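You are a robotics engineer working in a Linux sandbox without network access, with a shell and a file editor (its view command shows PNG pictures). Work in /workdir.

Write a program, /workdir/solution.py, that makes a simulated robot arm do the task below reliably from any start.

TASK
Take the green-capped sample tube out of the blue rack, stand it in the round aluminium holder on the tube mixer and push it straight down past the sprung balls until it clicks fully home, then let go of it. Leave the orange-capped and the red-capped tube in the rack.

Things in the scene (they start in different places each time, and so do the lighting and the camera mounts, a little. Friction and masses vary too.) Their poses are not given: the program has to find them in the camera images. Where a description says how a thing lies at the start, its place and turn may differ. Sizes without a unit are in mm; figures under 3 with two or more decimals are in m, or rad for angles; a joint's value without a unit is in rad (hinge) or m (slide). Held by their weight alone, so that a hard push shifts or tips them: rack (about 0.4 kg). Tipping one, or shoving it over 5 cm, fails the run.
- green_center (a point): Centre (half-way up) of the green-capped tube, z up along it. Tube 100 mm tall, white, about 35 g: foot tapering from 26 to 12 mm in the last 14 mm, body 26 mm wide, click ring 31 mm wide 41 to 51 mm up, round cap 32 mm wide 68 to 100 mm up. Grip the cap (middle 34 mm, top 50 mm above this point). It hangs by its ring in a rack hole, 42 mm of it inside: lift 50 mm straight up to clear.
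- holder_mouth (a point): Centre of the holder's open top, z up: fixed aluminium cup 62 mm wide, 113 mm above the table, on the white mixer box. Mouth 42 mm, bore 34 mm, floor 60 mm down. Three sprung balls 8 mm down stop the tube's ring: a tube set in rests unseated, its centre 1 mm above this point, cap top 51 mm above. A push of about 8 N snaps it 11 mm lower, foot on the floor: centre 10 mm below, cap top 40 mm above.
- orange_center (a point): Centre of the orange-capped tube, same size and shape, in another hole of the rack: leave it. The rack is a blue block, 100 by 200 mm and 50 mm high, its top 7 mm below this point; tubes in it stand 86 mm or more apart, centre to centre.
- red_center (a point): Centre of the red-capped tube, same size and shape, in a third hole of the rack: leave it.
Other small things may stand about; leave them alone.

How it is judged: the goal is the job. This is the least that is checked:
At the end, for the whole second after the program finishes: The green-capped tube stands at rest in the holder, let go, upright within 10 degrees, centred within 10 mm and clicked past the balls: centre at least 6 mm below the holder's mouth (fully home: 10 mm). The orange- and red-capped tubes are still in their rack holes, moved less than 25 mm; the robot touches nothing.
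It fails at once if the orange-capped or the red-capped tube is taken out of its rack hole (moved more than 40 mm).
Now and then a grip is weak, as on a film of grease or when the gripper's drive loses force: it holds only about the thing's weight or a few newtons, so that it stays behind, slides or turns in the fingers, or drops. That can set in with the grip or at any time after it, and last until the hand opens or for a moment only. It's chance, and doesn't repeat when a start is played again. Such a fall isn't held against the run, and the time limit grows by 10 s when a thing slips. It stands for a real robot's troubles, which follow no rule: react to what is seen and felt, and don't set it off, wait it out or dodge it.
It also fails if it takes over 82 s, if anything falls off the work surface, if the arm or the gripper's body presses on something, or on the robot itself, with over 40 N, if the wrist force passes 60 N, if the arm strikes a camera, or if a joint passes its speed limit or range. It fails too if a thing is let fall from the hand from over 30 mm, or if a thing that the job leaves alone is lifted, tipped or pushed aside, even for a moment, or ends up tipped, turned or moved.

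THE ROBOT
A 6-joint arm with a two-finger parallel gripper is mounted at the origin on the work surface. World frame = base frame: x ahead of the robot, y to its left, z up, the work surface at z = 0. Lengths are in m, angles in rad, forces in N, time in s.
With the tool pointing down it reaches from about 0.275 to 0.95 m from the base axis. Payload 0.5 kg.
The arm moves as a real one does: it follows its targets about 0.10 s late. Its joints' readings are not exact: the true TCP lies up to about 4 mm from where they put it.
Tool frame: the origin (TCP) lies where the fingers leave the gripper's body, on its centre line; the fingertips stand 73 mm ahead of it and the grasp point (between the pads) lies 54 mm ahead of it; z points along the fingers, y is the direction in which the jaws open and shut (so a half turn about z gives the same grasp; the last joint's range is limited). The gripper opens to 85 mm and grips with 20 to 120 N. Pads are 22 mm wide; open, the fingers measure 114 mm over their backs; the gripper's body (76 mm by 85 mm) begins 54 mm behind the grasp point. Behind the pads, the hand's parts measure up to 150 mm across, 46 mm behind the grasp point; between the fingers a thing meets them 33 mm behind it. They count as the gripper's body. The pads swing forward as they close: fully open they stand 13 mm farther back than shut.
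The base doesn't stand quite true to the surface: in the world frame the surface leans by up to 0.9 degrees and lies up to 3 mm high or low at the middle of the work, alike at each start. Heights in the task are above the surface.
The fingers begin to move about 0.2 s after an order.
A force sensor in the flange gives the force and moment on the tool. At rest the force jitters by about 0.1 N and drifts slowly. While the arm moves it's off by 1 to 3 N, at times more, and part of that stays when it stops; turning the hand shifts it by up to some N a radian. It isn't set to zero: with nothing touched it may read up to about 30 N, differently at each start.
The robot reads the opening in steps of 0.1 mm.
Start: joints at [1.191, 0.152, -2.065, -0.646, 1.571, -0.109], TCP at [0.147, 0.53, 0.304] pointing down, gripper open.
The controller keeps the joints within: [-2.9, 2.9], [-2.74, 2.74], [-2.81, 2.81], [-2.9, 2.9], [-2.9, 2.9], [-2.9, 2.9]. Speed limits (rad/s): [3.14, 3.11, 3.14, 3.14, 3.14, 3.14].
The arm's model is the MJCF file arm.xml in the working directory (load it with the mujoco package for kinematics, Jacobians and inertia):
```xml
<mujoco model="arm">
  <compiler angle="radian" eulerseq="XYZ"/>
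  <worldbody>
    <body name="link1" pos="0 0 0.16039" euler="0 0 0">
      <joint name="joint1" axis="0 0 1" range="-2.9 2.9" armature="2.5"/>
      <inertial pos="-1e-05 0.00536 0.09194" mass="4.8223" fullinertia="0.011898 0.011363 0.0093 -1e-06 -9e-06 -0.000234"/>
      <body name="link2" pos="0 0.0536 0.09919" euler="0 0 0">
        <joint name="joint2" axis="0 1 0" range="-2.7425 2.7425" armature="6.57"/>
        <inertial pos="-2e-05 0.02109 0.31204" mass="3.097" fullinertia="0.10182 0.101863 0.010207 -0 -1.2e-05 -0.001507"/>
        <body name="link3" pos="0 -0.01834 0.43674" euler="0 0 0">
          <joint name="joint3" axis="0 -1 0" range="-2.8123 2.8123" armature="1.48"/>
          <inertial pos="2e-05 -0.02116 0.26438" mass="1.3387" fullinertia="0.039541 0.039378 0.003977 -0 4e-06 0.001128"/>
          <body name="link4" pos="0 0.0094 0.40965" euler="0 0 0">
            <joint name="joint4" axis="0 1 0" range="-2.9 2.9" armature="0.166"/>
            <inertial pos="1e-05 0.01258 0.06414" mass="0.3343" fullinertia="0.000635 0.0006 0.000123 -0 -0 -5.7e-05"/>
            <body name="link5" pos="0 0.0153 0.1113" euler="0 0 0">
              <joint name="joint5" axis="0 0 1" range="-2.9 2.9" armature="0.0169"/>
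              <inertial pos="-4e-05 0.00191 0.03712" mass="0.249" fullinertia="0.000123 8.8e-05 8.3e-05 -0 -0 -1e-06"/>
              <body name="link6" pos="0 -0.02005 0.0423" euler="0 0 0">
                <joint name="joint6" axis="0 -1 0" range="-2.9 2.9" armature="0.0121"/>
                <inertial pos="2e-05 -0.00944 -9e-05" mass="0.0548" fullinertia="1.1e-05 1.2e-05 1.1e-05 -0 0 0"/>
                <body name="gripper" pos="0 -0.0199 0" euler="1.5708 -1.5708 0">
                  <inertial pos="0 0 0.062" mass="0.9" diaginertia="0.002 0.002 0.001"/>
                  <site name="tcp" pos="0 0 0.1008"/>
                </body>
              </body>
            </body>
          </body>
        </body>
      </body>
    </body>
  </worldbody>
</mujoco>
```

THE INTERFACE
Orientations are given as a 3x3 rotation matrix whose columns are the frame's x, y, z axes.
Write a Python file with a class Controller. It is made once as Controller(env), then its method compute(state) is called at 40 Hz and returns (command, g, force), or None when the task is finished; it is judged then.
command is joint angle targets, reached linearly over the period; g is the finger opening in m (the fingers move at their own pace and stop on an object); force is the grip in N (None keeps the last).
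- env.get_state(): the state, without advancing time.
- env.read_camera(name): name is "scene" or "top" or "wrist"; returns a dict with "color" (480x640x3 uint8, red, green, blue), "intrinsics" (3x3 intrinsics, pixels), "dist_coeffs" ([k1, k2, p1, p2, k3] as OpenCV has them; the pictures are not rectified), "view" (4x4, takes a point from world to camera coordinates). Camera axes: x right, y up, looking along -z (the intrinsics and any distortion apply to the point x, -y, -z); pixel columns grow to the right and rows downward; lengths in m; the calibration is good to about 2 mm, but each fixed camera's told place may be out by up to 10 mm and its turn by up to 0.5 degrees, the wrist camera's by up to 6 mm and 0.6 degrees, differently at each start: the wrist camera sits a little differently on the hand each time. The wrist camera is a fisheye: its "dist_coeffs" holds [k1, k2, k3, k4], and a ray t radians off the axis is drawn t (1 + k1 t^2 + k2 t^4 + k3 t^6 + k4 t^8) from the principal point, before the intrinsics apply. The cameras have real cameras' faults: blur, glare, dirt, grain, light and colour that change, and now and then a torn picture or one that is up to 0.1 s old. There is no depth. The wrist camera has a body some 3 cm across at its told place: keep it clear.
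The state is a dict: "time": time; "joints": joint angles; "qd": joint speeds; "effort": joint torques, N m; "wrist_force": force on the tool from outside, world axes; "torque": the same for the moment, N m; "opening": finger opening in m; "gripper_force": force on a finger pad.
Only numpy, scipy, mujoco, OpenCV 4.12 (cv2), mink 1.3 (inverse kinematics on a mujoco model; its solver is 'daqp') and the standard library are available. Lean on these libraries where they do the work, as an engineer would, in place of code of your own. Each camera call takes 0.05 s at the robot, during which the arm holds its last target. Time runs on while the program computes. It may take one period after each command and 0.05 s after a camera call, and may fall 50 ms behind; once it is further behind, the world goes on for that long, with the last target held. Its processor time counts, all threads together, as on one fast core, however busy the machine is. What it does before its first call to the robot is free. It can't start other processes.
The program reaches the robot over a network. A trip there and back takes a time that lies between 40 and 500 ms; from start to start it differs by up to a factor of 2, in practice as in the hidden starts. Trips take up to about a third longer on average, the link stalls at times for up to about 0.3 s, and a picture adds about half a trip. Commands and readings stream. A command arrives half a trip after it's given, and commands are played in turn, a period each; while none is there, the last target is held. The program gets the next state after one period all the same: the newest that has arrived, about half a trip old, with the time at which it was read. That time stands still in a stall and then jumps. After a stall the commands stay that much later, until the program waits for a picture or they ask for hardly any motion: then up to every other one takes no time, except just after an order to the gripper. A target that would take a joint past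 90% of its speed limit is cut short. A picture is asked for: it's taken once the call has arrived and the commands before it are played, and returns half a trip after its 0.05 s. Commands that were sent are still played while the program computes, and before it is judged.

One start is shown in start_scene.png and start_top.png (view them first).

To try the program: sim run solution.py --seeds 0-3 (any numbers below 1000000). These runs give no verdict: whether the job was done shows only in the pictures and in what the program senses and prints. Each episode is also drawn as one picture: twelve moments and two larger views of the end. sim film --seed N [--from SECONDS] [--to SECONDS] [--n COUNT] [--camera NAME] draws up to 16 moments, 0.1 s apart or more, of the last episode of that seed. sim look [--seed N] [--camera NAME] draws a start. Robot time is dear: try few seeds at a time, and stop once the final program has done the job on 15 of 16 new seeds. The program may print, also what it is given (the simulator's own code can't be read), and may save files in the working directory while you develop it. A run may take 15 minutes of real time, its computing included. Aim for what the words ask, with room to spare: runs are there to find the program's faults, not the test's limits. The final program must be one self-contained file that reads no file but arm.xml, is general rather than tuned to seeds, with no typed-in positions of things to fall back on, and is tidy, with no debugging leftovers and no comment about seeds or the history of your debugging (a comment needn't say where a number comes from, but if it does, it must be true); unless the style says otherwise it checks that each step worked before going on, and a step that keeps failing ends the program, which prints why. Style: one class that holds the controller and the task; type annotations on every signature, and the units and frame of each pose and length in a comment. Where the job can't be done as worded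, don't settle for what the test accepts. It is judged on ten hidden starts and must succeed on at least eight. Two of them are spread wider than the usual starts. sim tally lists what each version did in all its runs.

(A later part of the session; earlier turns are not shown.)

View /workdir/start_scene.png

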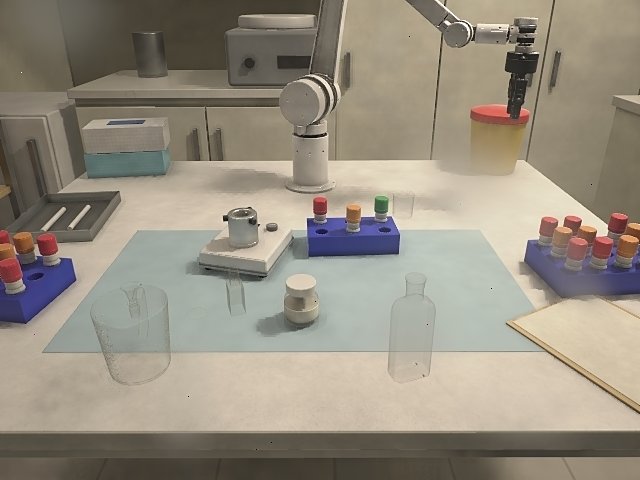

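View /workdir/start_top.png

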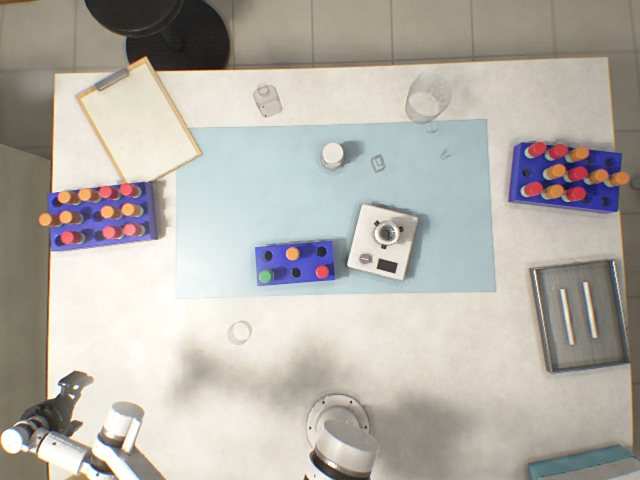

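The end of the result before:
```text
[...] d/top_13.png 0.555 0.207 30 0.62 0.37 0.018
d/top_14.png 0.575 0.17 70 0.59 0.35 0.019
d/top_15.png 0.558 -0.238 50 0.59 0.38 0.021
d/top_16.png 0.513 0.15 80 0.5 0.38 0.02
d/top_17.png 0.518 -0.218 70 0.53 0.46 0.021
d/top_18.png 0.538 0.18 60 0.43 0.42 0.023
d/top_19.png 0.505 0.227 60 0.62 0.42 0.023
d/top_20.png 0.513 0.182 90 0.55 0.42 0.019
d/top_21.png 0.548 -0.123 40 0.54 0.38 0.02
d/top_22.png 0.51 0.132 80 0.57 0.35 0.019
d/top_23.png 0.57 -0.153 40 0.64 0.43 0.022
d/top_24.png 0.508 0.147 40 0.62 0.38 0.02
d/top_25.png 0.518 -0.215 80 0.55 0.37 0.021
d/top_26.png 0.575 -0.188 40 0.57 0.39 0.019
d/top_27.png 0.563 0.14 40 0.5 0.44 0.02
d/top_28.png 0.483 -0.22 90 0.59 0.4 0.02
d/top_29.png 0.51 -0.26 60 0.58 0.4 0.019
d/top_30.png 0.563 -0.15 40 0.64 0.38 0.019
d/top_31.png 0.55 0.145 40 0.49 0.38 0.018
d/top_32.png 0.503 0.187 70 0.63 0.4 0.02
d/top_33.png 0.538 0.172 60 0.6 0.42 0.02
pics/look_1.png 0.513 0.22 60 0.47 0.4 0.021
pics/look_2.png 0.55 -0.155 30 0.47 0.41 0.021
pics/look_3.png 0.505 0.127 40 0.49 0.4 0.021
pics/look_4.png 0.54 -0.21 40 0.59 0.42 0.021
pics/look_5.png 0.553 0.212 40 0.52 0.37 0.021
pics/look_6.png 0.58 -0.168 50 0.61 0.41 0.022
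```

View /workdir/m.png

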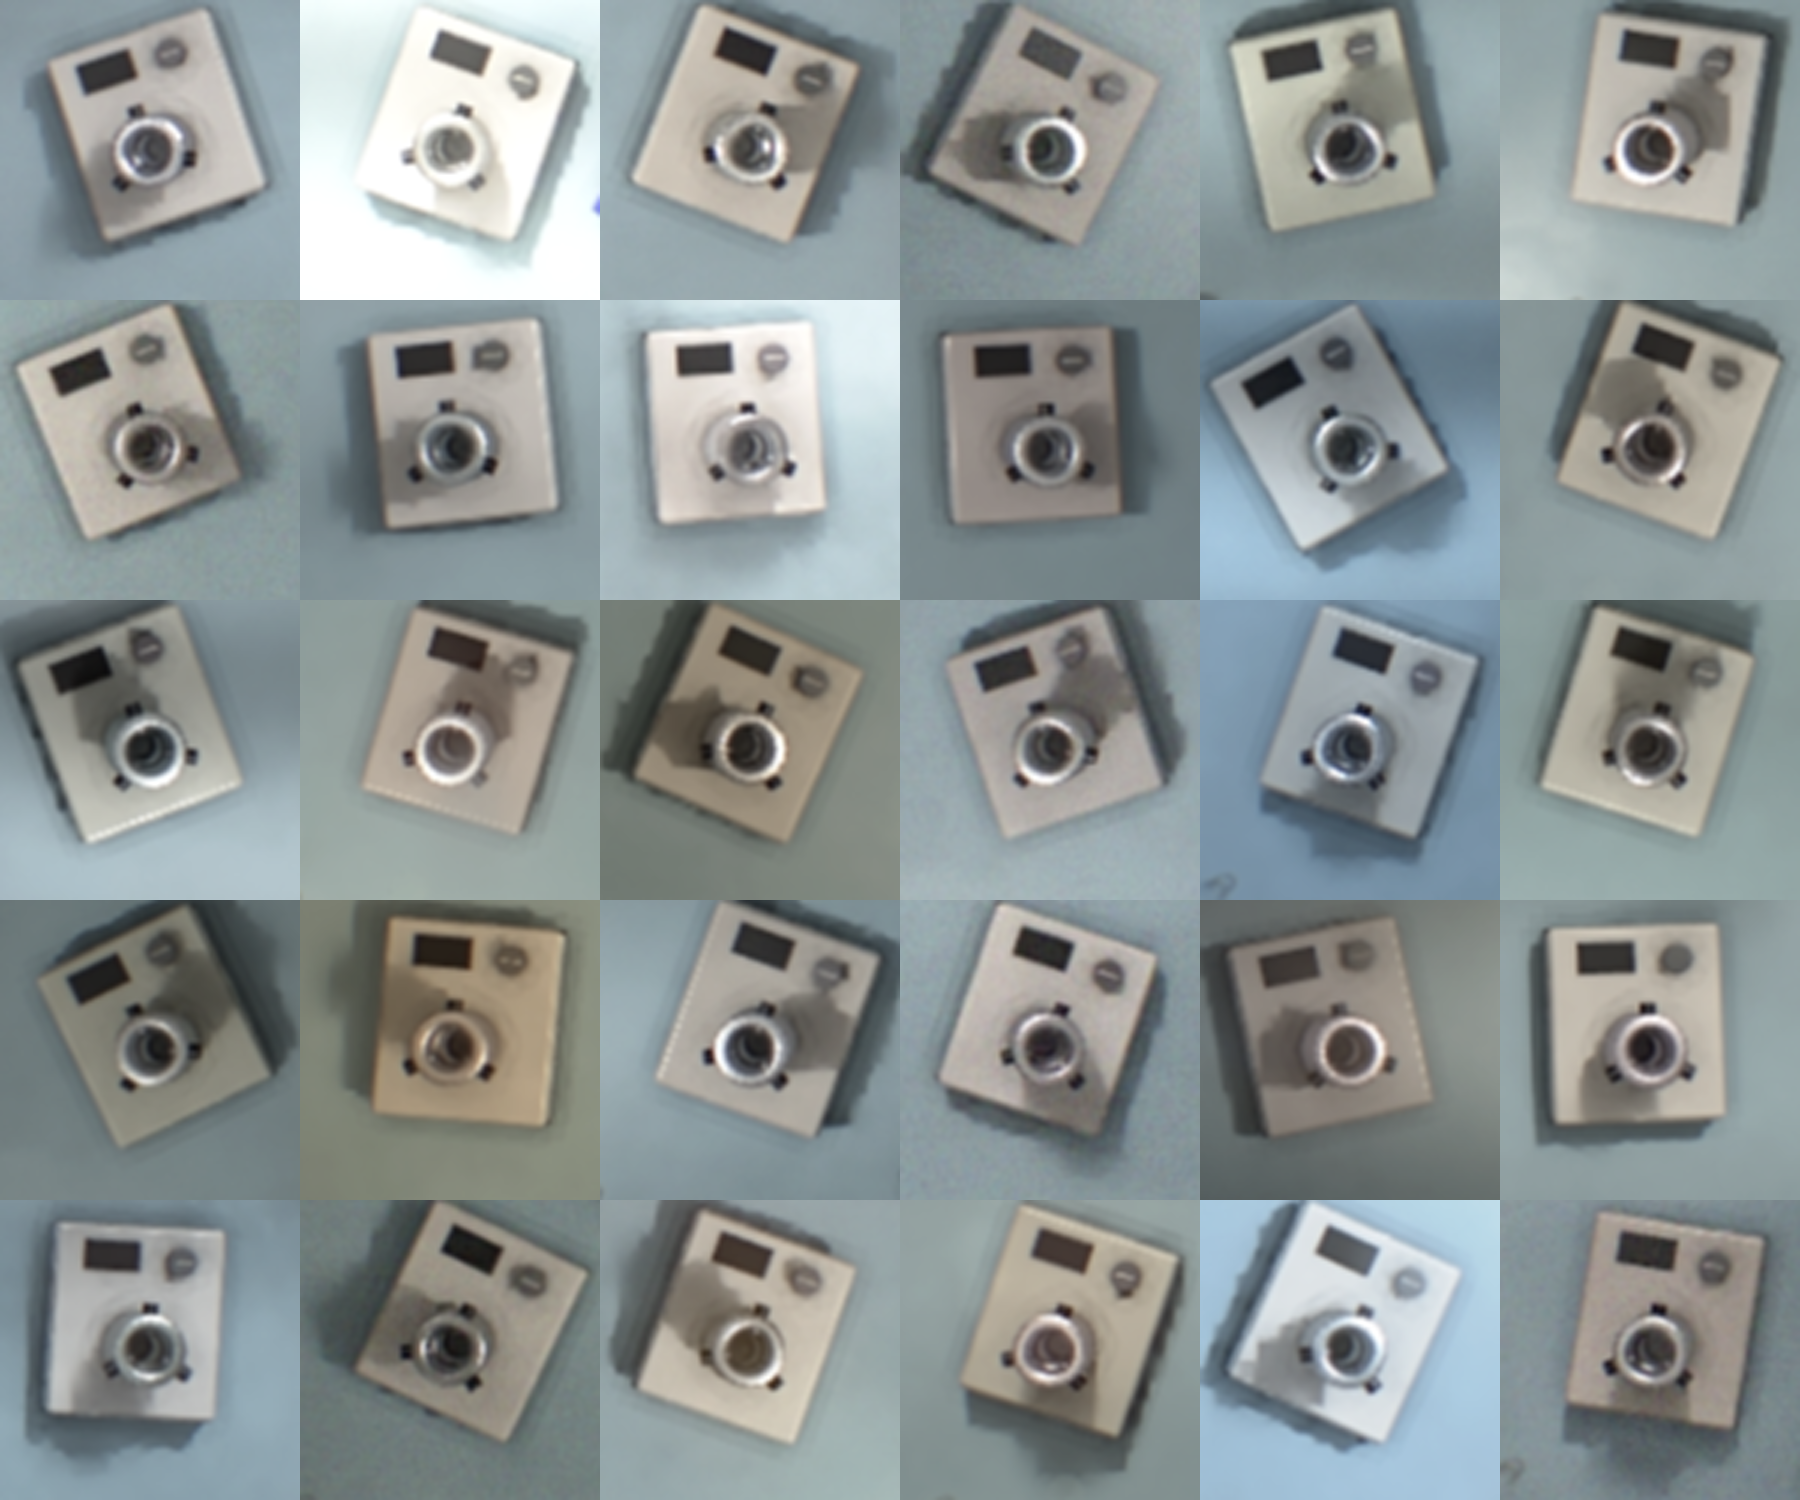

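```bash
cd /workdir; cat > probe1.py <<'E'
import numpy as np, pickle, mujoco, time, cv2, mink
from scipy.spatial.transform import Rotation as Rot, Slerp
np.set_printoptions(precision=4,suppress=True,linewidth=200)
DT=0.025
def project(cam,P):
    c=(P@cam['view'][:3,:3].T+cam['view'][:3,3])*[1,-1,-1]
    r=np.hypot(c[...,0],c[...,1])/c[...,2]; k=cam['dist_coeffs']; K=cam['intrinsics']
    s=(1+k[0]*r**2+k[1]*r**4)/c[...,2]
    return np.stack([K[0,0]*c[...,0]*s+K[0,2],K[1,1]*c[...,1]*s+K[1,2]],-1)
res=0.0025
xs=np.arange(0.3,0.8,res); ys=np.arange(-0.42,0.42,res)
X,Y=np.meshgrid(xs,ys,indexing='ij')
def ring_t(ang):
    n=23; g=(np.arange(-n*4,n*4+1))*res/4
    x,y=np.meshgrid(g,g,indexing='ij'); r=np.hypot(x,y)
    t=np.zeros_like(r); t[r<0.017]=-0.7; t[(r>0.020)&(r<0.031)]=0.5
    for k in range(3):
        a=ang+k*2*np.pi/3
        u=x*np.cos(a)+y*np.sin(a); v=-x*np.sin(a)+y*np.cos(a)
        t[(u>0.031)&(u<0.043)&(abs(v)<0.006)]=-1.2
    return cv2.resize(t.astype(np.float32),(2*n+1,2*n+1),interpolation=cv2.INTER_AREA)[4:-4,4:-4]
TT=[ring_t(a) for a in np.radians(np.arange(0,120,10))]
def down(p,yaw):
    T=np.eye(4); c,s=np.cos(yaw),np.sin(yaw)
    T[:3,:3]=[[c,s,0],[s,-c,0],[0,0,-1]]; T[:3,3]=p; return T
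class Controller:
    def __init__(s,env):
        s.env=env
        s.m=mujoco.MjModel.from_xml_path('arm.xml'); s.cfg=mink.Configuration(s.m)
        s.task=mink.FrameTask('tcp','site',1.0,0.3)
        s.st=env.get_state(); s.q=np.array(s.st['joints']); s.g=0.085; s.f=None
        s.pics=[]; s.log=[]; s.gen=s.run()
    def fk(s,q):
        s.cfg.update(q); return s.cfg.get_transform_frame_to_world('tcp','site').as_matrix()
    def ik(s,T,q,n=2):
        s.cfg.update(q); s.task.set_target(mink.SE3.from_matrix(T))
        for _ in range(n):
            s.cfg.integrate_inplace(mink.solve_ik(s.cfg,[s.task],1.0,'daqp',1e-8,limits=[]),1.0)
        return s.cfg.q.copy()
    def move(s,T,v=0.3,w=1.2):
        A=s.fk(s.q); rv=Rot.from_matrix(T[:3,:3]@A[:3,:3].T).as_rotvec()
        n=int(max(np.linalg.norm(T[:3,3]-A[:3,3])/v,np.linalg.norm(rv)/w,0.4)/DT)
        for i in range(1,n+1):
            u=i/n; u=u*u*(3-2*u); B=np.eye(4)
            B[:3,:3]=Rot.from_rotvec(rv*u).as_matrix()@A[:3,:3]; B[:3,3]=A[:3,3]+u*(T[:3,3]-A[:3,3])
            s.q=s.ik(B,s.q); yield
    def wait(s,t):
        for _ in range(int(t/DT)): yield
    def snap(s,name,tag):
        c=s.env.read_camera(name); c['tag']=tag; c['name']=name; c['q']=s.q.copy(); c['state']=s.env.get_state(); c['T']=s.fk(c['state']['joints']); s.pics.append(c); return c
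    def coarse(s):
        cam=s.snap('top','top'); s.snap('scene','scene')
        R=cv2.remap(cam['color'],project(cam,np.stack([X,Y,X*0+0.113],-1)).astype(np.float32),None,1)
        g=cv2.cvtColor(R,cv2.COLOR_RGB2GRAY).astype(np.float32)
        S=np.stack([cv2.matchTemplate(g,t,cv2.TM_CCOEFF_NORMED) for t in TT]).max(0)
        i,j=np.unravel_index(S.argmax(),S.shape); h=np.array([xs[i+19],ys[j+19],0.113])
        R=cv2.remap(cam['color'],project(cam,np.stack([X,Y,X*0+0.1],-1)).astype(np.float32),None,1).astype(np.float32)
        S=cv2.GaussianBlur(R[...,1]-np.maximum(R[...,0],R[...,2]),None,3)
        i,j=np.unravel_index(S.argmax(),S.shape); c=np.array([xs[i],ys[j],0.107])
        print(h,c); return h,c
    def run(s):
        h,c=s.coarse()
        yield from s.move(down(h+[0,0,0.18],0.7),0.35)
        for tag,p,yaws in (('h',h,(1.5,0,-1.5)),('c',c,(-1.5,0,1.5))):
            for y in yaws:
                yield from s.move(down(p+[0,0,0.11],y)); yield from s.wait(0.4); s.snap('wrist',tag)
                if tag=='h':
                    yield from s.move(down(p+[-0.06*np.cos(y),-0.06*np.sin(y),0.10],y)); yield from s.wait(0.4); s.snap('wrist','ho')
            yield from s.move(down(p+[0,0,0.16],y))
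        for g in (0.06,0.032,0.0):
            s.g=g; yield from s.wait(1.0); s.snap('wrist','g')
    def compute(s,st):
        s.st=st; s.log.append((st,s.q.copy(),s.g))
        try: next(s.gen)
        except StopIteration:
            pickle.dump((s.pics,s.log),open(f'd/p1_{time.time():.0f}.pkl','wb')); return None
        return s.q,s.g,s.f
E
sim run probe1.py --seeds 11; sim run probe1.py --seeds 2;  sim run probe1.py --seeds 32; ls d/p1*
python -c "
import pickle,glob,cv2,numpy as np
rows=[]
for f in sorted(glob.glob('d/p1*')):
    p,l=pickle.load(open(f,'rb'))
    ims=[cv2.resize(c['color'][140:360,210:430,::-1],None,fx=1.5,fy=1.5,interpolation=2) for c in p[2:]]
    rows+= [np.hstack(ims[:6]),np.hstack(ims[6:12])]
cv2.imwrite('m.png',np.vstack(rows))
"
```

View /workdir/m.png

```text
seed 11: ran (25.5 s)
  peaks (forces smoothed over 0.04 s; joint_speed as a share of its limit): {'wrist_N': 2.03, 'joint_speed': 0.59}
  printed:
    [ 0.485  -0.1375  0.113 ] [0.5775 0.16   0.107 ]
seed 11 drawn, picture: /workdir/pics/film_3_11.png
1 run
seed 2: ran (23.08 s)
  peaks (forces smoothed over 0.04 s; joint_speed as a share of its limit): {'wrist_N': 2.24, 'joint_speed': 0.59}
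  printed:
    [ 0.55  -0.155  0.113] [0.4275 0.05   0.107 ]
seed 2 drawn, picture: /workdir/pics/film_4_2.png
1 run
seed 32: ran (25.38 s)
  peaks (forces smoothed over 0.04 s; joint_speed as a share of its limit): {'wrist_N': 1.72, 'joint_speed': 0.59}
  printed:
    [0.4825 0.2025 0.113 ] [ 0.415 -0.215  0.107]
seed 32 drawn, picture: /workdir/pics/film_5_32.png
1 run
d/p1_1799219602.pkl
d/p1_1799219705.pkl
d/p1_1799219822.pkl
```

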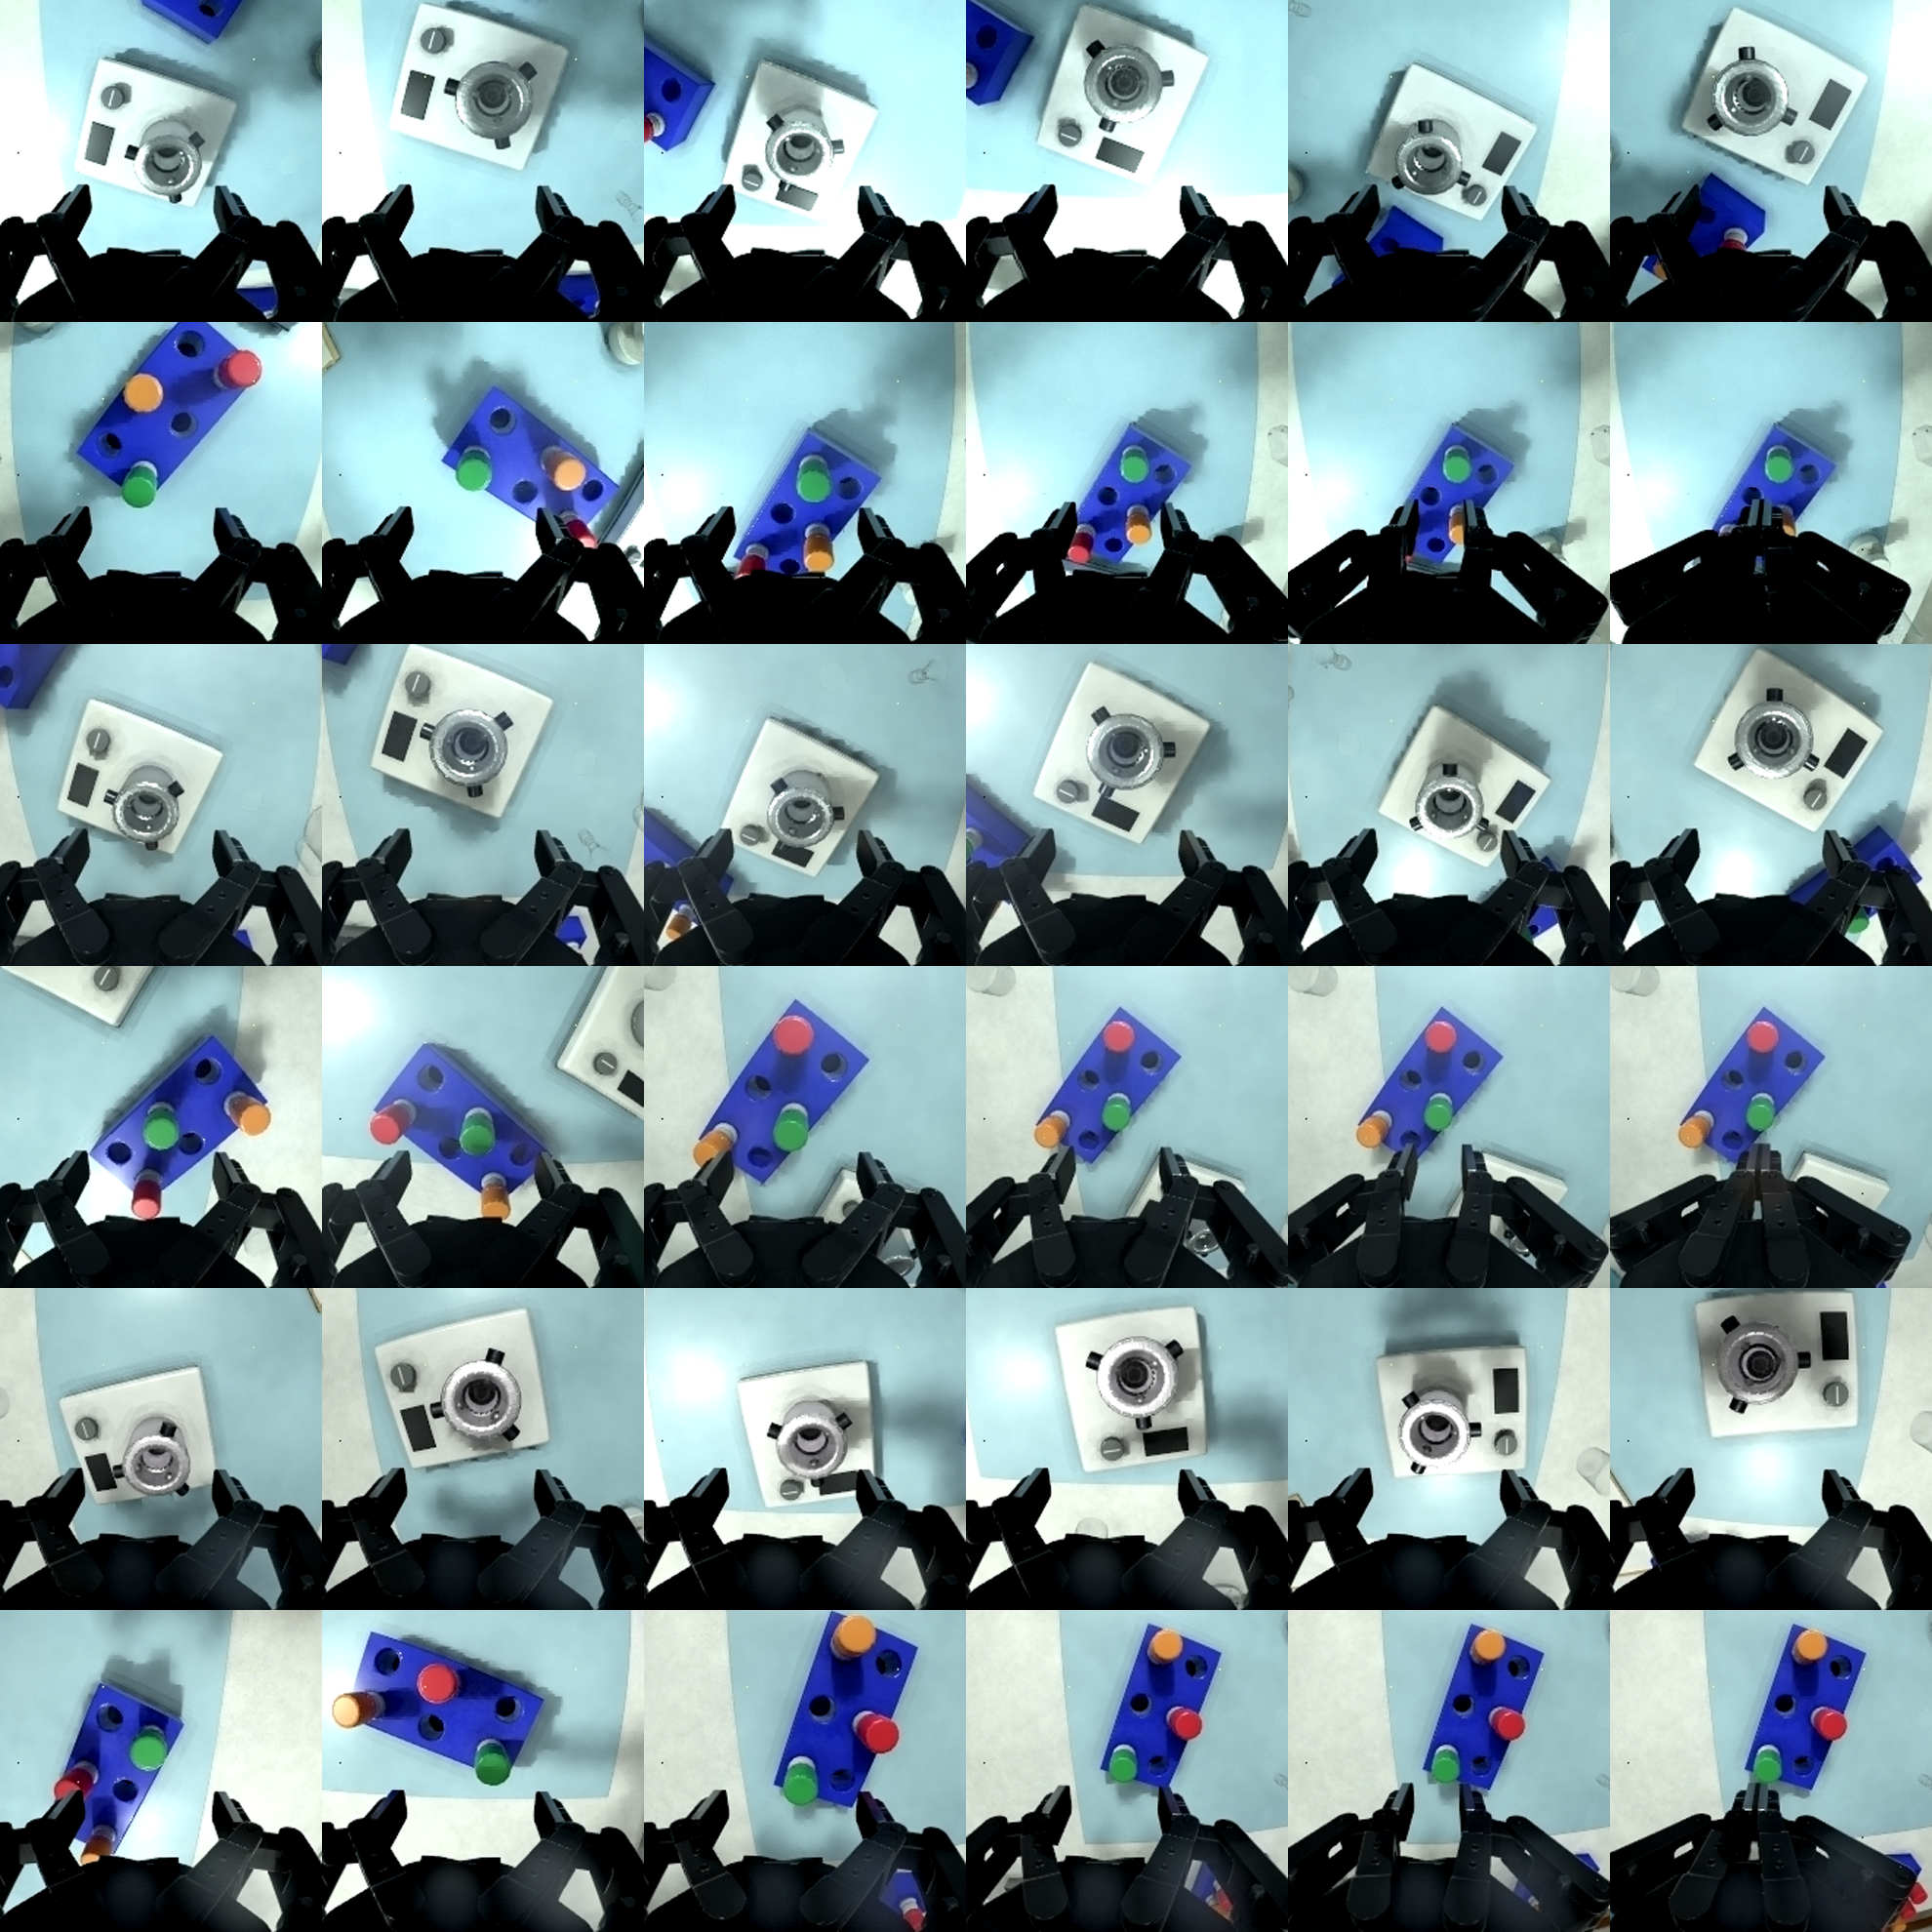

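```bash
cd /workdir; cat > dv.py <<'E'
import pickle,glob,cv2,numpy as np
np.set_printoptions(precision=4,suppress=True,linewidth=200)
def project(cam,P):
    c=(P@cam['view'][:3,:3].T+cam['view'][:3,3])*[1,-1,-1]
    k=cam['dist_coeffs']; K=cam['intrinsics']; h=np.hypot(c[...,0],c[...,1])+1e-12
    if len(k)==4:
        t=np.arctan2(h,c[...,2]); s=t*(1+k[0]*t**2+k[1]*t**4)/h
    else:
        r=h/c[...,2]; s=(1+k[0]*r**2+k[1]*r**4)/c[...,2]
    return np.stack([K[0,0]*c[...,0]*s+K[0,2],K[1,1]*c[...,1]*s+K[1,2]],-1)
def rect(cam,c,half,res):
    g=np.arange(-half,half+1e-9,res); X,Y=np.meshgrid(g+c[0],g+c[1],indexing='ij')
    return cv2.remap(cam['color'],project(cam,np.stack([X,Y,X*0+c[2]],-1)).astype(np.float32),None,cv2.INTER_CUBIC)
E
python -c "
from dv import *
rows=[]
H=[[0.485,-0.1375,0.113],[0.55,-0.155,0.113],[0.4825,0.2025,0.113]];C=[[0.5775,0.16,0.107],[0.4275,0.05,0.107],[0.415,-0.215,0.107]]
for f,h,cc in zip(sorted(glob.glob('d/p1*')),H,C):
    p,l=pickle.load(open(f,'rb'))
    ims=[rect(c,h,0.06,0.0004) for c in p[2:8]]+[rect(c,cc,0.06,0.0004) for c in p[8:12]]+[rect(p[0],cc,0.06,0.0004),rect(p[1],cc,0.06,0.0004)]
    rows+= [np.hstack(ims[:6]),np.hstack(ims[6:12])]
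    for c in p[2:6]: print(c['state']['joints']-c['q'], (np.linalg.inv(c['T'])@np.linalg.inv(c['view']))[:3,3], c['state']['wrist_force'])
cv2.imwrite('m.png',np.vstack(rows)[...,::-1])
"
```

View /workdir/m.png

```text
[ 0.0006 -0.0012  0.0004  0.0001  0.      0.    ] [ 0.0739  0.0084 -0.0719] [-3.644   2.2367 -2.9082]
[-0.0014  0.0018 -0.0004 -0.     -0.     -0.0001] [ 0.0741  0.0079 -0.0709] [-3.9098  2.7044 -3.6294]
[-0.0001  0.0001  0.0006 -0.0004  0.     -0.0001] [ 0.0743  0.0084 -0.0717] [-6.587   4.6719 -3.2542]
[ 0.0003 -0.0018 -0.0007  0.0003 -0.      0.0002] [ 0.0741  0.0077 -0.0711] [-6.5375  4.9473 -3.0499]
[ 0.0002 -0.0012  0.0005  0.0005 -0.      0.    ] [ 0.0739  0.0083 -0.0721] [-0.4788 -1.6508 -7.1637]
[-0.0015  0.0018 -0.0004 -0.     -0.0001 -0.0001] [ 0.0741  0.0079 -0.071 ] [-0.2035 -1.5362 -7.7515]
[-0.0002  0.0001  0.0008 -0.0006 -0.0001 -0.0001] [ 0.0742  0.0084 -0.0714] [-2.7856 -3.8003 -7.5175]
[ 0.0005 -0.0019 -0.0012  0.0003  0.      0.0003] [ 0.0741  0.0076 -0.0711] [-2.7924 -3.0018 -8.1134]
[ 0.0005 -0.0008  0.0005  0.0001  0.      0.    ] [ 0.0741  0.0084 -0.0726] [ 3.1402 -1.6734  4.7163]
[-0.0011  0.0003 -0.0008 -0.      0.     -0.0001] [ 0.074   0.0081 -0.0707] [ 2.9999 -1.734   3.6048]
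[-0.0001 -0.0004 -0.0003 -0.0005 -0.     -0.0002] [ 0.0738  0.0084 -0.0718] [0.2875 0.3849 4.0606]
[0.0003 0.0006 0.0007 0.0003 0.     0.    ] [ 0.0746  0.0079 -0.0709] [0.3263 0.9235 4.1798]
```

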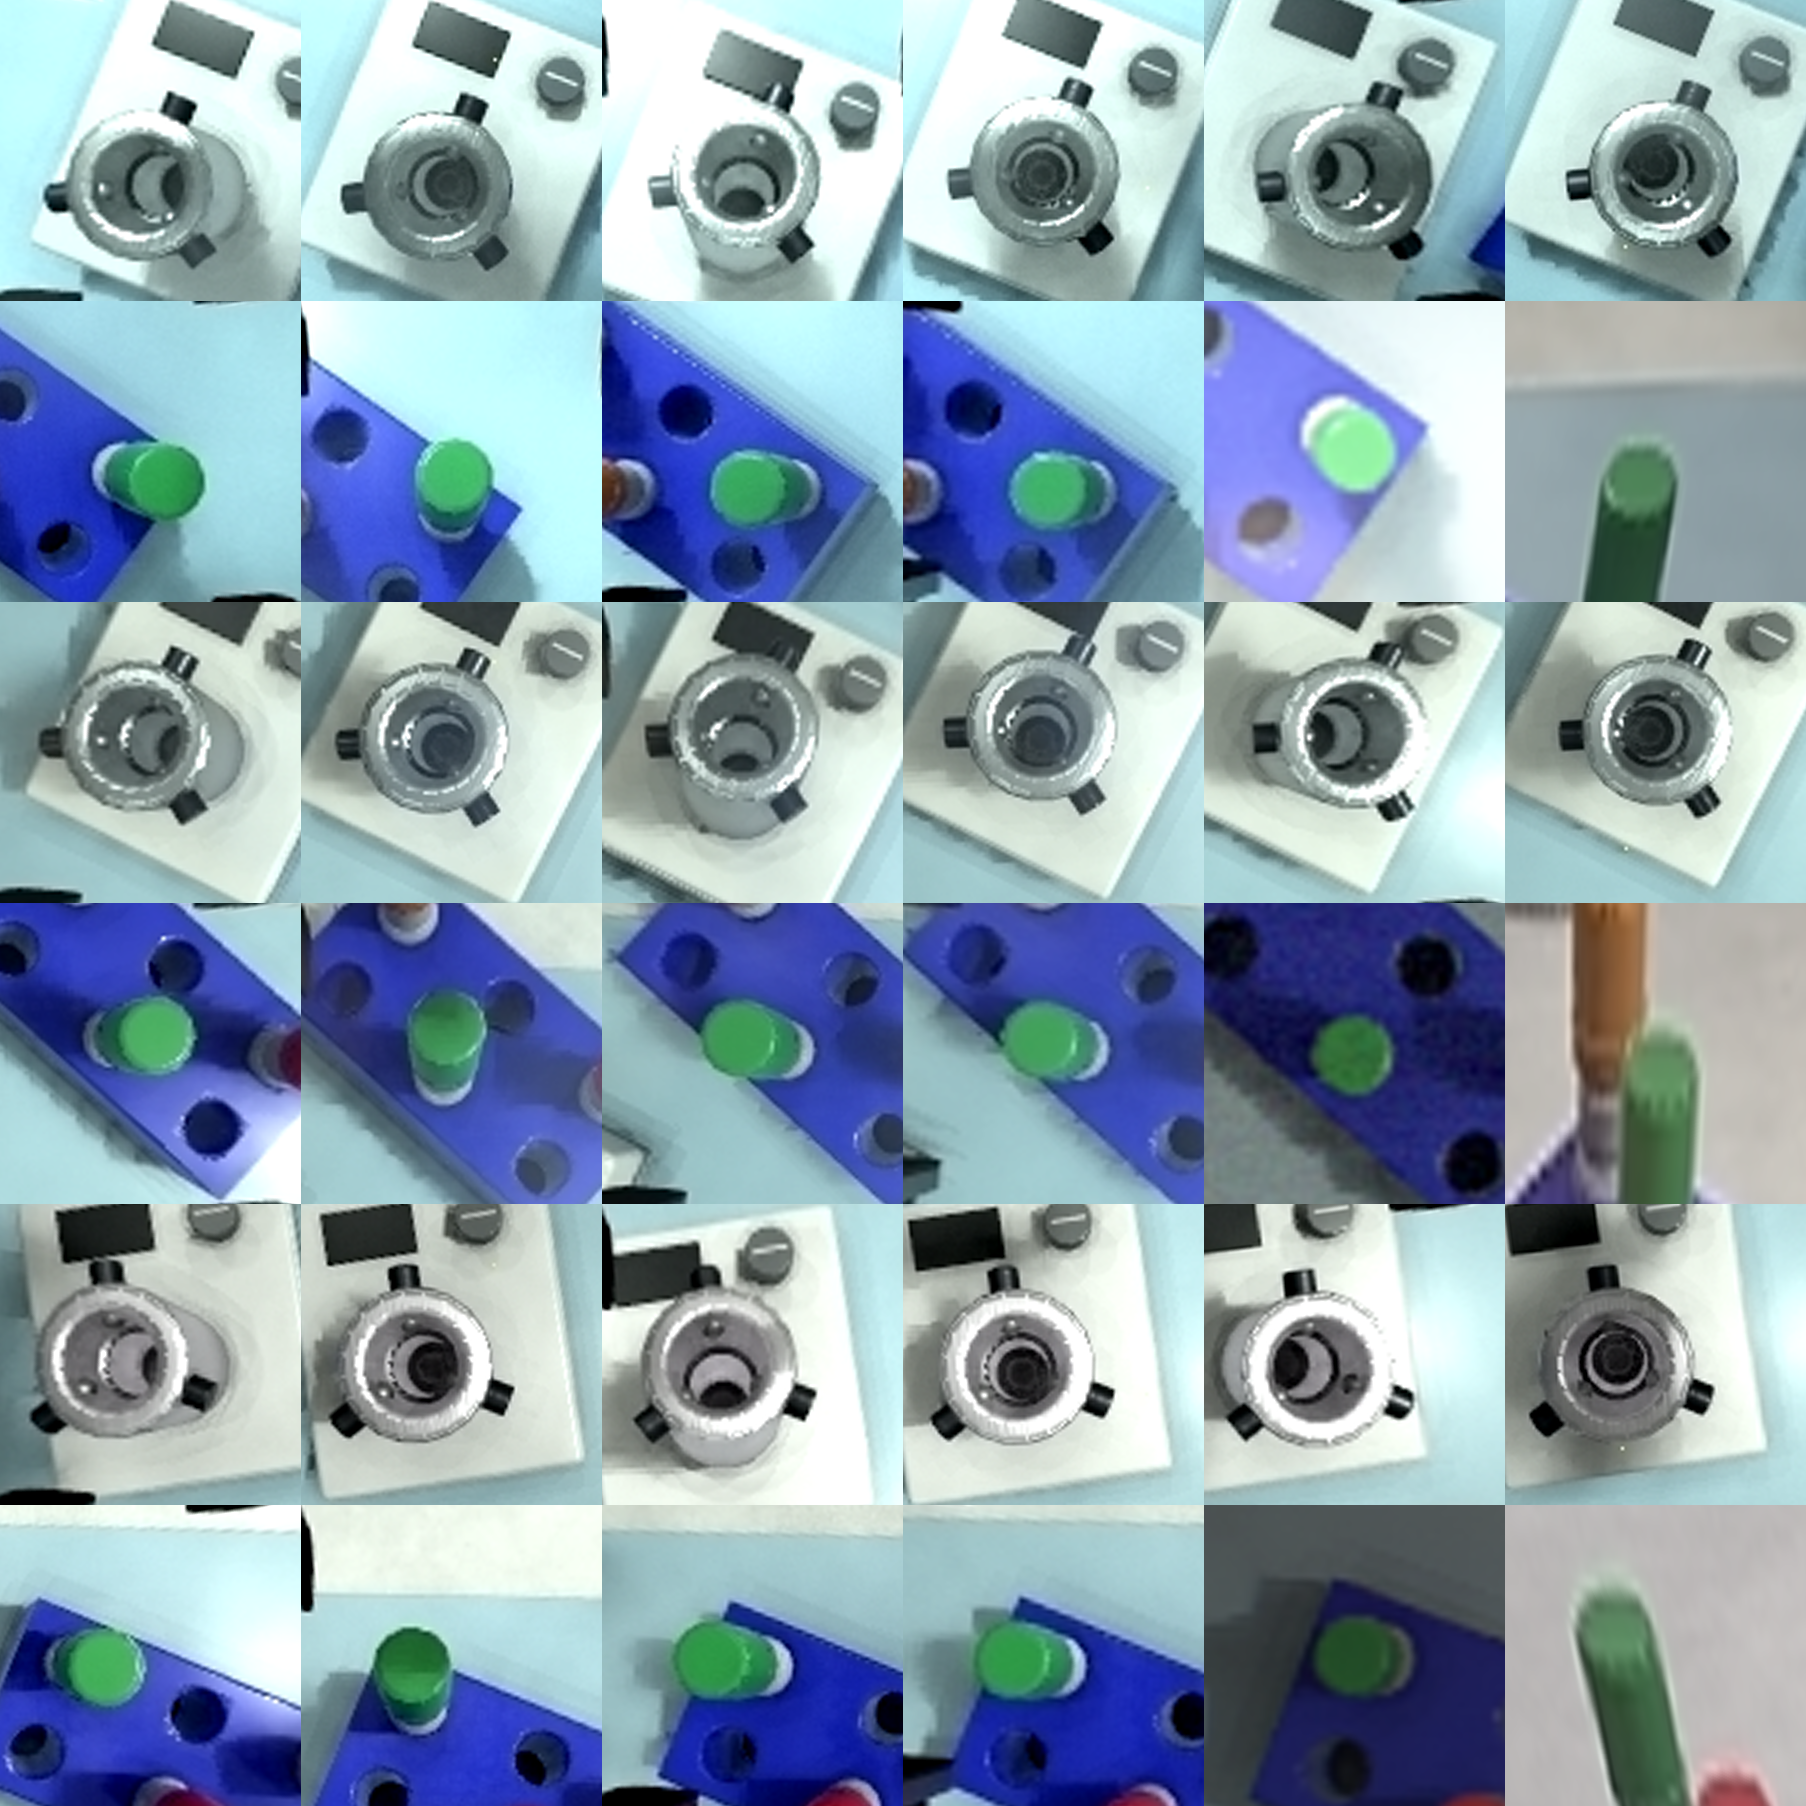

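```bash
cd /workdir; python -c "import matplotlib; print(matplotlib.__version__)"; cat >> dv.py <<'E'
import mujoco
_m=mujoco.MjModel.from_xml_path('arm.xml'); _d=mujoco.MjData(_m)
def fk(q):
    _d.qpos[:]=q; mujoco.mj_kinematics(_m,_d); T=np.eye(4); T[:3,:3]=_d.site_xmat[0].reshape(3,3); T[:3,3]=_d.site_xpos[0]; return T
E
python -c "
from dv import *
p,l=pickle.load(open(sorted(glob.glob('d/p1*'))[0],'rb'))
for i,(st,q,g) in enumerate(l):
    if 110<i<260 and i%2==0 or i>len(l)-125 and i%4==0: print(i,round(st['time'],3),(fk(q)[:3,3]*1000).round(1),((fk(st['joints'])-fk(q))[:3,3]*1000).round(1),st['wrist_force'].round(1),g,round(st['opening'],4),st['gripper_force'])
"
```

```text
112 3.633 [ 485.  -137.5  223. ] [ 2.3 -0.6 47.1] [-4.3  4.7 -2.1] 0.085 0.085 0.0
114 3.683 [ 485.  -137.5  223. ] [ 2.1 -0.6 38.6] [-6.1  4.4 -1.4] 0.085 0.085 0.0
116 3.725 [ 485.  -137.5  223. ] [ 2.  -0.5 31.6] [-6.5  3.8 -2.8] 0.085 0.085 0.0
118 3.783 [ 485.  -137.5  223. ] [ 1.9 -0.5 22.4] [-4.1  3.2 -3.6] 0.085 0.085 0.0
120 3.833 [ 485.  -137.5  223. ] [ 1.8 -0.5 15.4] [-2.9  3.  -4.2] 0.085 0.085 0.0
122 3.883 [ 485.  -137.5  223. ] [ 1.7 -0.4  9.5] [-3.1  4.  -4.1] 0.085 0.085 0.0
124 3.933 [ 485.  -137.5  223. ] [ 1.5 -0.3  5.2] [-3.6  2.8 -3.8] 0.085 0.085 0.0
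126 3.983 [ 485.  -137.5  223. ] [ 1.4 -0.3  2.8] [-3.5  3.1 -3. ] 0.085 0.085 0.0
128 4.525 [ 485.  -138.2  222.9] [0.3 0.9 0.8] [-3.6  2.8 -2.8] 0.085 0.085 0.0
130 4.558 [ 484.6 -143.   222.1] [0.6 5.7 1.4] [-3.7  2.5 -3.1] 0.085 0.085 0.0
132 4.6 [ 484.  -151.4  220.7] [ 1.1 13.9  2.7] [-3.7  2.9 -2.9] 0.085 0.085 0.0
134 4.667 [ 483.3 -161.8  218.9] [ 1.8 24.3  4.3] [-3.7  2.7 -2.9] 0.085 0.085 0.0
136 4.725 [ 482.5 -173.   217.1] [ 2.5 35.5  6. ] [-3.5  2.4 -3.1] 0.085 0.085 0.0
138 4.767 [ 481.7 -183.5  215.3] [ 3.3 45.9  7.8] [-3.5  2.6 -2.9] 0.085 0.085 0.0
140 4.817 [ 481.1 -191.8  213.9] [ 3.9 54.2  9.2] [-3.5  2.6 -2.8] 0.085 0.085 0.0
142 4.858 [ 480.8 -196.7  213.1] [ 4.1 58.8  9.9] [-3.3  3.3 -2.6] 0.085 0.085 0.0
144 4.925 [ 480.8 -197.3  213. ] [ 3.4 56.2  9.2] [-3.2  4.1 -3. ] 0.085 0.085 0.0
146 4.958 [ 480.8 -197.3  213. ] [ 2.5 52.6  8. ] [-2.7  2.7 -2.9] 0.085 0.085 0.0
148 5.017 [ 480.8 -197.3  213. ] [ 0.7 44.1  5.3] [-3.9  1.7 -3.6] 0.085 0.085 0.0
150 5.058 [ 480.8 -197.3  213. ] [-0.2 36.2  3.6] [-5.5  2.  -2.4] 0.085 0.085 0.0
152 5.117 [ 480.8 -197.3  213. ] [-1.  24.   1.3] [-5.2  3.5 -2.1] 0.085 0.085 0.0
154 5.167 [ 480.8 -197.3  213. ] [-1.6 14.1 -0.4] [-3.2  2.8 -2.8] 0.085 0.085 0.0
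156 5.225 [ 480.8 -197.3  213. ] [-2.1  5.4 -2.1] [-3.7  2.6 -4.3] 0.085 0.085 0.0
158 5.267 [ 480.8 -197.3  213. ] [-2.1  2.  -2.6] [-3.3  1.6 -3. ] 0.085 0.085 0.0
160 5.808 [ 480.8 -197.3  213. ] [-0.5 -0.6 -1.1] [-4.1  2.6 -3.4] 0.085 0.085 0.0
162 5.85 [ 480.8 -196.7  213.1] [-0.5 -1.2 -1.1] [-4.   2.7 -3.4] 0.085 0.085 0.0
164 5.917 [ 480.9 -195.6  213.3] [-0.5 -2.3 -1.3] [-3.7  2.5 -3.4] 0.085 0.085 0.0
166 5.967 [ 481.  -194.   213.6] [-0.6 -3.9 -1.5] [-3.8  2.7 -3.4] 0.085 0.085 0.0
168 6.008 [ 481.1 -192.   213.9] [-0.8 -5.9 -1.9] [-3.8  2.7 -3.3] 0.085 0.085 0.0
170 6.05 [ 481.3 -189.7  214.3] [-0.9 -8.3 -2.3] [-3.9  2.8 -3.3] 0.085 0.085 0.0
172 6.108 [ 481.5 -186.9  214.7] [ -1.1 -11.   -2.6] [-4.   2.8 -3.2] 0.085 0.085 0.0
174 6.15 [ 481.7 -184.   215.2] [ -1.3 -14.   -3. ] [-3.8  2.6 -3.1] 0.085 0.085 0.0
176 6.208 [ 481.9 -180.7  215.8] [ -1.3 -16.9  -3.1] [-4.1  3.  -3.1] 0.085 0.085 0.0
178 6.267 [ 482.2 -177.3  216.3] [ -1.2 -19.5  -3.1] [-4.1  2.4 -3.8] 0.085 0.085 0.0
180 6.317 [ 482.4 -173.8  216.9] [ -0.9 -21.9  -3.1] [-4.2  2.  -4.3] 0.085 0.085 0.0
182 6.367 [ 482.7 -170.2  217.5] [ -0.6 -24.1  -2.9] [-4.5  1.7 -3.5] 0.085 0.085 0.0
184 6.408 [ 482.9 -166.5  218.2] [ -0.2 -26.4  -2.6] [-4.5  2.2 -4. ] 0.085 0.085 0.0
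186 6.467 [ 483.2 -162.9  218.8] [  0.6 -27.7  -2. ] [-5.7  2.4 -5.2] 0.085 0.085 0.0
188 6.508 [ 483.5 -159.3  219.4] [  1.  -29.3  -1.7] [-5.6  2.8 -4.6] 0.085 0.085 0.0
190 6.567 [ 483.7 -155.8  219.9] [  1.4 -29.5  -1.2] [-5.2  2.  -3.4] 0.085 0.085 0.0
192 6.608 [ 483.9 -152.5  220.5] [  1.4 -30.1  -1.2] [-5.9  2.9 -3.1] 0.085 0.085 0.0
194 6.658 [ 484.2 -149.4  221. ] [  1.5 -29.8  -1.2] [-5.9  3.3 -4.3] 0.085 0.085 0.0
196 6.708 [ 484.4 -146.5  221.5] [  1.5 -29.   -1.1] [-3.8  3.2 -5.5] 0.085 0.085 0.0
198 6.75 [ 484.5 -144.   221.9] [  1.5 -28.5  -1.1] [-5.6  3.6 -2.1] 0.085 0.085 0.0
200 6.808 [ 484.7 -141.8  222.3] [  1.7 -26.4  -0.7] [-4.6  5.2 -4.5] 0.085 0.085 0.0
202 6.867 [ 484.8 -140.   222.6] [  1.9 -24.   -0.3] [-5.5  3.7 -3.7] 0.085 0.085 0.0
204 6.917 [ 484.9 -138.6  222.8] [  2.  -21.7   0.1] [-4.6  2.1 -1.8] 0.085 0.085 0.0
206 6.967 [ 485.  -137.8  223. ] [  2.2 -19.1   0.6] [-3.9  2.5 -3.3] 0.085 0.085 0.0
208 7.008 [ 485.  -137.5  223. ] [  2.4 -16.6   1. ] [-6.7  3.9 -3. ] 0.085 0.085 0.0
210 7.067 [ 485.  -137.5  223. ] [  2.7 -13.1   1.6] [-6.8  4.3 -3.6] 0.085 0.085 0.0
212 7.108 [ 485.  -137.5  223. ] [  2.9 -10.7   2. ] [-7.4  4.1 -3.1] 0.085 0.085 0.0
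214 7.158 [ 485.  -137.5  223. ] [ 3.1 -8.2  2.5] [-7.9  4.9 -3.2] 0.085 0.085 0.0
216 7.208 [ 485.  -137.5  223. ] [ 3.2 -6.1  2.8] [-6.9  4.2 -3.6] 0.085 0.085 0.0
218 7.25 [ 485.  -137.5  223. ] [ 3.3 -4.6  3. ] [-6.   5.2 -3.1] 0.085 0.085 0.0
220 7.308 [ 485.  -137.5  223. ] [ 3.4 -3.1  3.3] [-7.2  4.4 -3.7] 0.085 0.085 0.0
222 7.367 [ 485.  -137.5  223. ] [ 3.5 -2.2  3.5] [-6.5  5.1 -4.3] 0.085 0.085 0.0
224 7.408 [ 485.  -137.5  223. ] [ 3.3 -1.9  3.3] [-6.8  4.4 -3.6] 0.085 0.085 0.0
226 7.95 [ 482.4 -137.5  222.6] [ 2.8 -0.2  0.6] [-6.4  4.9 -3.2] 0.085 0.085 0.0
228 7.992 [ 475.6 -137.5  221.4] [ 9.5 -0.1  1.6] [-6.3  4.8 -3.1] 0.085 0.085 0.0
230 8.042 [ 466.  -137.5  219.8] [19.1 -0.1  3.2] [-6.2  4.9 -3.1] 0.085 0.085 0.0
232 8.092 [ 455.  -137.5  218. ] [30.1 -0.   5. ] [-6.4  4.7 -3.1] 0.085 0.085 0.0
234 8.15 [ 444.  -137.5  216.2] [41.1 -0.   6.8] [-6.2  4.6 -3.1] 0.085 0.085 0.0
236 8.192 [ 434.4 -137.5  214.6] [50.7 -0.   8.4] [-6.4  4.8 -3.2] 0.085 0.085 0.0
238 8.242 [ 427.6 -137.5  213.4] [57.3  0.   9.5] [-5.9  4.3 -2.9] 0.085 0.085 0.0
240 8.3 [ 425.  -137.5  213. ] [57.8  0.9  9.3] [-4.9  4.5 -3. ] 0.085 0.085 0.0
242 8.342 [ 425.  -137.5  213. ] [54.   1.7  8.4] [-5.   4.7 -3. ] 0.085 0.085 0.0
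244 8.392 [ 425.  -137.5  213. ] [46.3  2.1  7. ] [-5.9  4.7 -2.5] 0.085 0.085 0.0
246 8.433 [ 425.  -137.5  213. ] [38.   2.4  5.5] [-7.2  4.9 -3.4] 0.085 0.085 0.0
248 8.475 [ 425.  -137.5  213. ] [28.7  2.7  3.9] [-5.4  5.  -4. ] 0.085 0.085 0.0
250 8.542 [ 425.  -137.5  213. ] [14.7  3.   1.7] [-7.5  3.6 -4.4] 0.085 0.085 0.0
252 8.6 [ 425.  -137.5  213. ] [5.8 3.2 0.3] [-7.7  4.2 -3.8] 0.085 0.085 0.0
254 8.65 [ 425.  -137.5  213. ] [ 1.5  3.  -0.1] [-7.3  5.2 -3. ] 0.085 0.085 0.0
256 8.692 [ 425.  -137.5  213. ] [ 0.1  2.6 -0.1] [-6.8  5.6 -3.1] 0.085 0.085 0.0
258 9.242 [ 425.3 -137.5  213. ] [-0.5  0.2  0.5] [-6.8  5.1 -3.2] 0.085 0.085 0.0
572 19.533 [577.5 160.  264.9] [  0.    0.  -47.8] [-4.1  2.7 -3.1] 0.085 0.085 0.0
576 19.633 [577.5 160.  267. ] [ -0.1  -0.  -48.8] [-3.5  2.5 -4.8] 0.06 0.085 0.0
580 19.733 [577.5 160.  267. ] [ -0.5  -0.1 -37.3] [-3.4  1.9 -5.5] 0.06 0.085 0.0
584 19.842 [577.5 160.  267. ] [  0.5   0.1 -16.4] [-4.1  2.4 -4. ] 0.06 0.085 0.0
588 19.933 [577.5 160.  267. ] [ 1.3  0.2 -2.9] [-4.   2.1 -2. ] 0.06 0.085 0.0
592 20.033 [577.5 160.  267. ] [1.  0.2 0.2] [-3.9  2.5 -3.9] 0.06 0.085 0.0
596 20.142 [577.5 160.  267. ] [ 0.7  0.1 -0.1] [-3.5  2.6 -3.5] 0.06 0.0783 0.0
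600 20.242 [577.5 160.  267. ] [ 0.6  0.1 -0.2] [-3.6  2.6 -3.6] 0.06 0.0647 0.0
604 20.342 [577.5 160.  267. ] [ 0.6  0.1 -0.2] [-3.6  2.9 -3.7] 0.06 0.06 0.0
608 20.433 [577.5 160.  267. ] [ 0.5  0.1 -0.2] [-3.6  2.7 -3.8] 0.06 0.06 0.0
612 20.542 [577.5 160.  267. ] [ 0.5  0.1 -0.2] [-3.6  3.  -3.9] 0.06 0.06 0.0
616 21.133 [577.5 160.  267. ] [0.5 0.1 0.6] [-3.9  2.6 -3.5] 0.032 0.06 0.0
620 21.233 [577.5 160.  267. ] [0.4 0.1 0.4] [-4.   2.8 -3.3] 0.032 0.06 0.0
624 21.325 [577.5 160.  267. ] [ 0.1 -0.   0.1] [-3.6  2.4 -3.7] 0.032 0.06 0.0
628 21.433 [577.5 160.  267. ] [0.1 0.  0. ] [-3.7  2.6 -3.1] 0.032 0.06 0.0
632 21.525 [577.5 160.  267. ] [ 0.  0. -0.] [-3.8  2.9 -3.4] 0.032 0.06 0.0
636 21.625 [577.5 160.  267. ] [ 0. -0.  0.] [-3.7  2.5 -3.4] 0.032 0.0541 0.0
640 21.725 [577.5 160.  267. ] [ 0. -0.  0.] [-3.8  2.7 -3.3] 0.032 0.0393 0.0
644 21.833 [577.5 160.  267. ] [0. 0. 0.] [-3.8  2.6 -3.4] 0.032 0.032 0.0
648 21.925 [577.5 160.  267. ] [ 0. -0. -0.] [-3.8  2.9 -3.4] 0.032 0.032 0.0
652 22.033 [577.5 160.  267. ] [0. 0. 0.] [-3.7  2.8 -3.7] 0.032 0.032 0.0
656 22.6 [577.5 160.  267. ] [ 0. -0.  0.] [-3.8  2.7 -3.3] 0.0 0.032 0.0
660 22.7 [577.5 160.  267. ] [ 0.  0. -0.] [-3.6  2.7 -3.3] 0.0 0.032 0.0
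664 22.817 [577.5 160.  267. ] [0. 0. 0.] [-4.   2.4 -3.5] 0.0 0.032 0.0
668 22.908 [577.5 160.  267. ] [0. 0. 0.] [-3.8  2.8 -3. ] 0.0 0.032 0.0
672 23.0 [577.5 160.  267. ] [ 0.1 -0.   0.1] [-4.   2.7 -3.5] 0.0 0.032 0.0
676 23.117 [577.5 160.  267. ] [0. 0. 0.] [-3.7  2.7 -3.5] 0.0 0.0225 0.0
680 23.192 [577.5 160.  267. ] [0. 0. 0.] [-3.6  2.6 -3.5] 0.0 0.0112 0.0
684 23.292 [577.5 160.  267. ] [ 0. -0.  0.] [-3.8  2.6 -3.4] 0.0 0.0001 0.0
688 23.408 [577.5 160.  267. ] [ 0. -0.  0.] [-3.9  2.6 -3.6] 0.0 0.0 0.0
692 23.508 [577.5 160.  267. ] [ 0. -0.  0.] [-3.9  2.7 -3.5] 0.0 0.0 0.0
Traceback (most recent call last):
  File "<string>", line 1, in <module>
    import matplotlib; print(matplotlib.__version__)
    ^^^^^^^^^^^^^^^^^
ModuleNotFoundError: No module named 'matplotlib'
```

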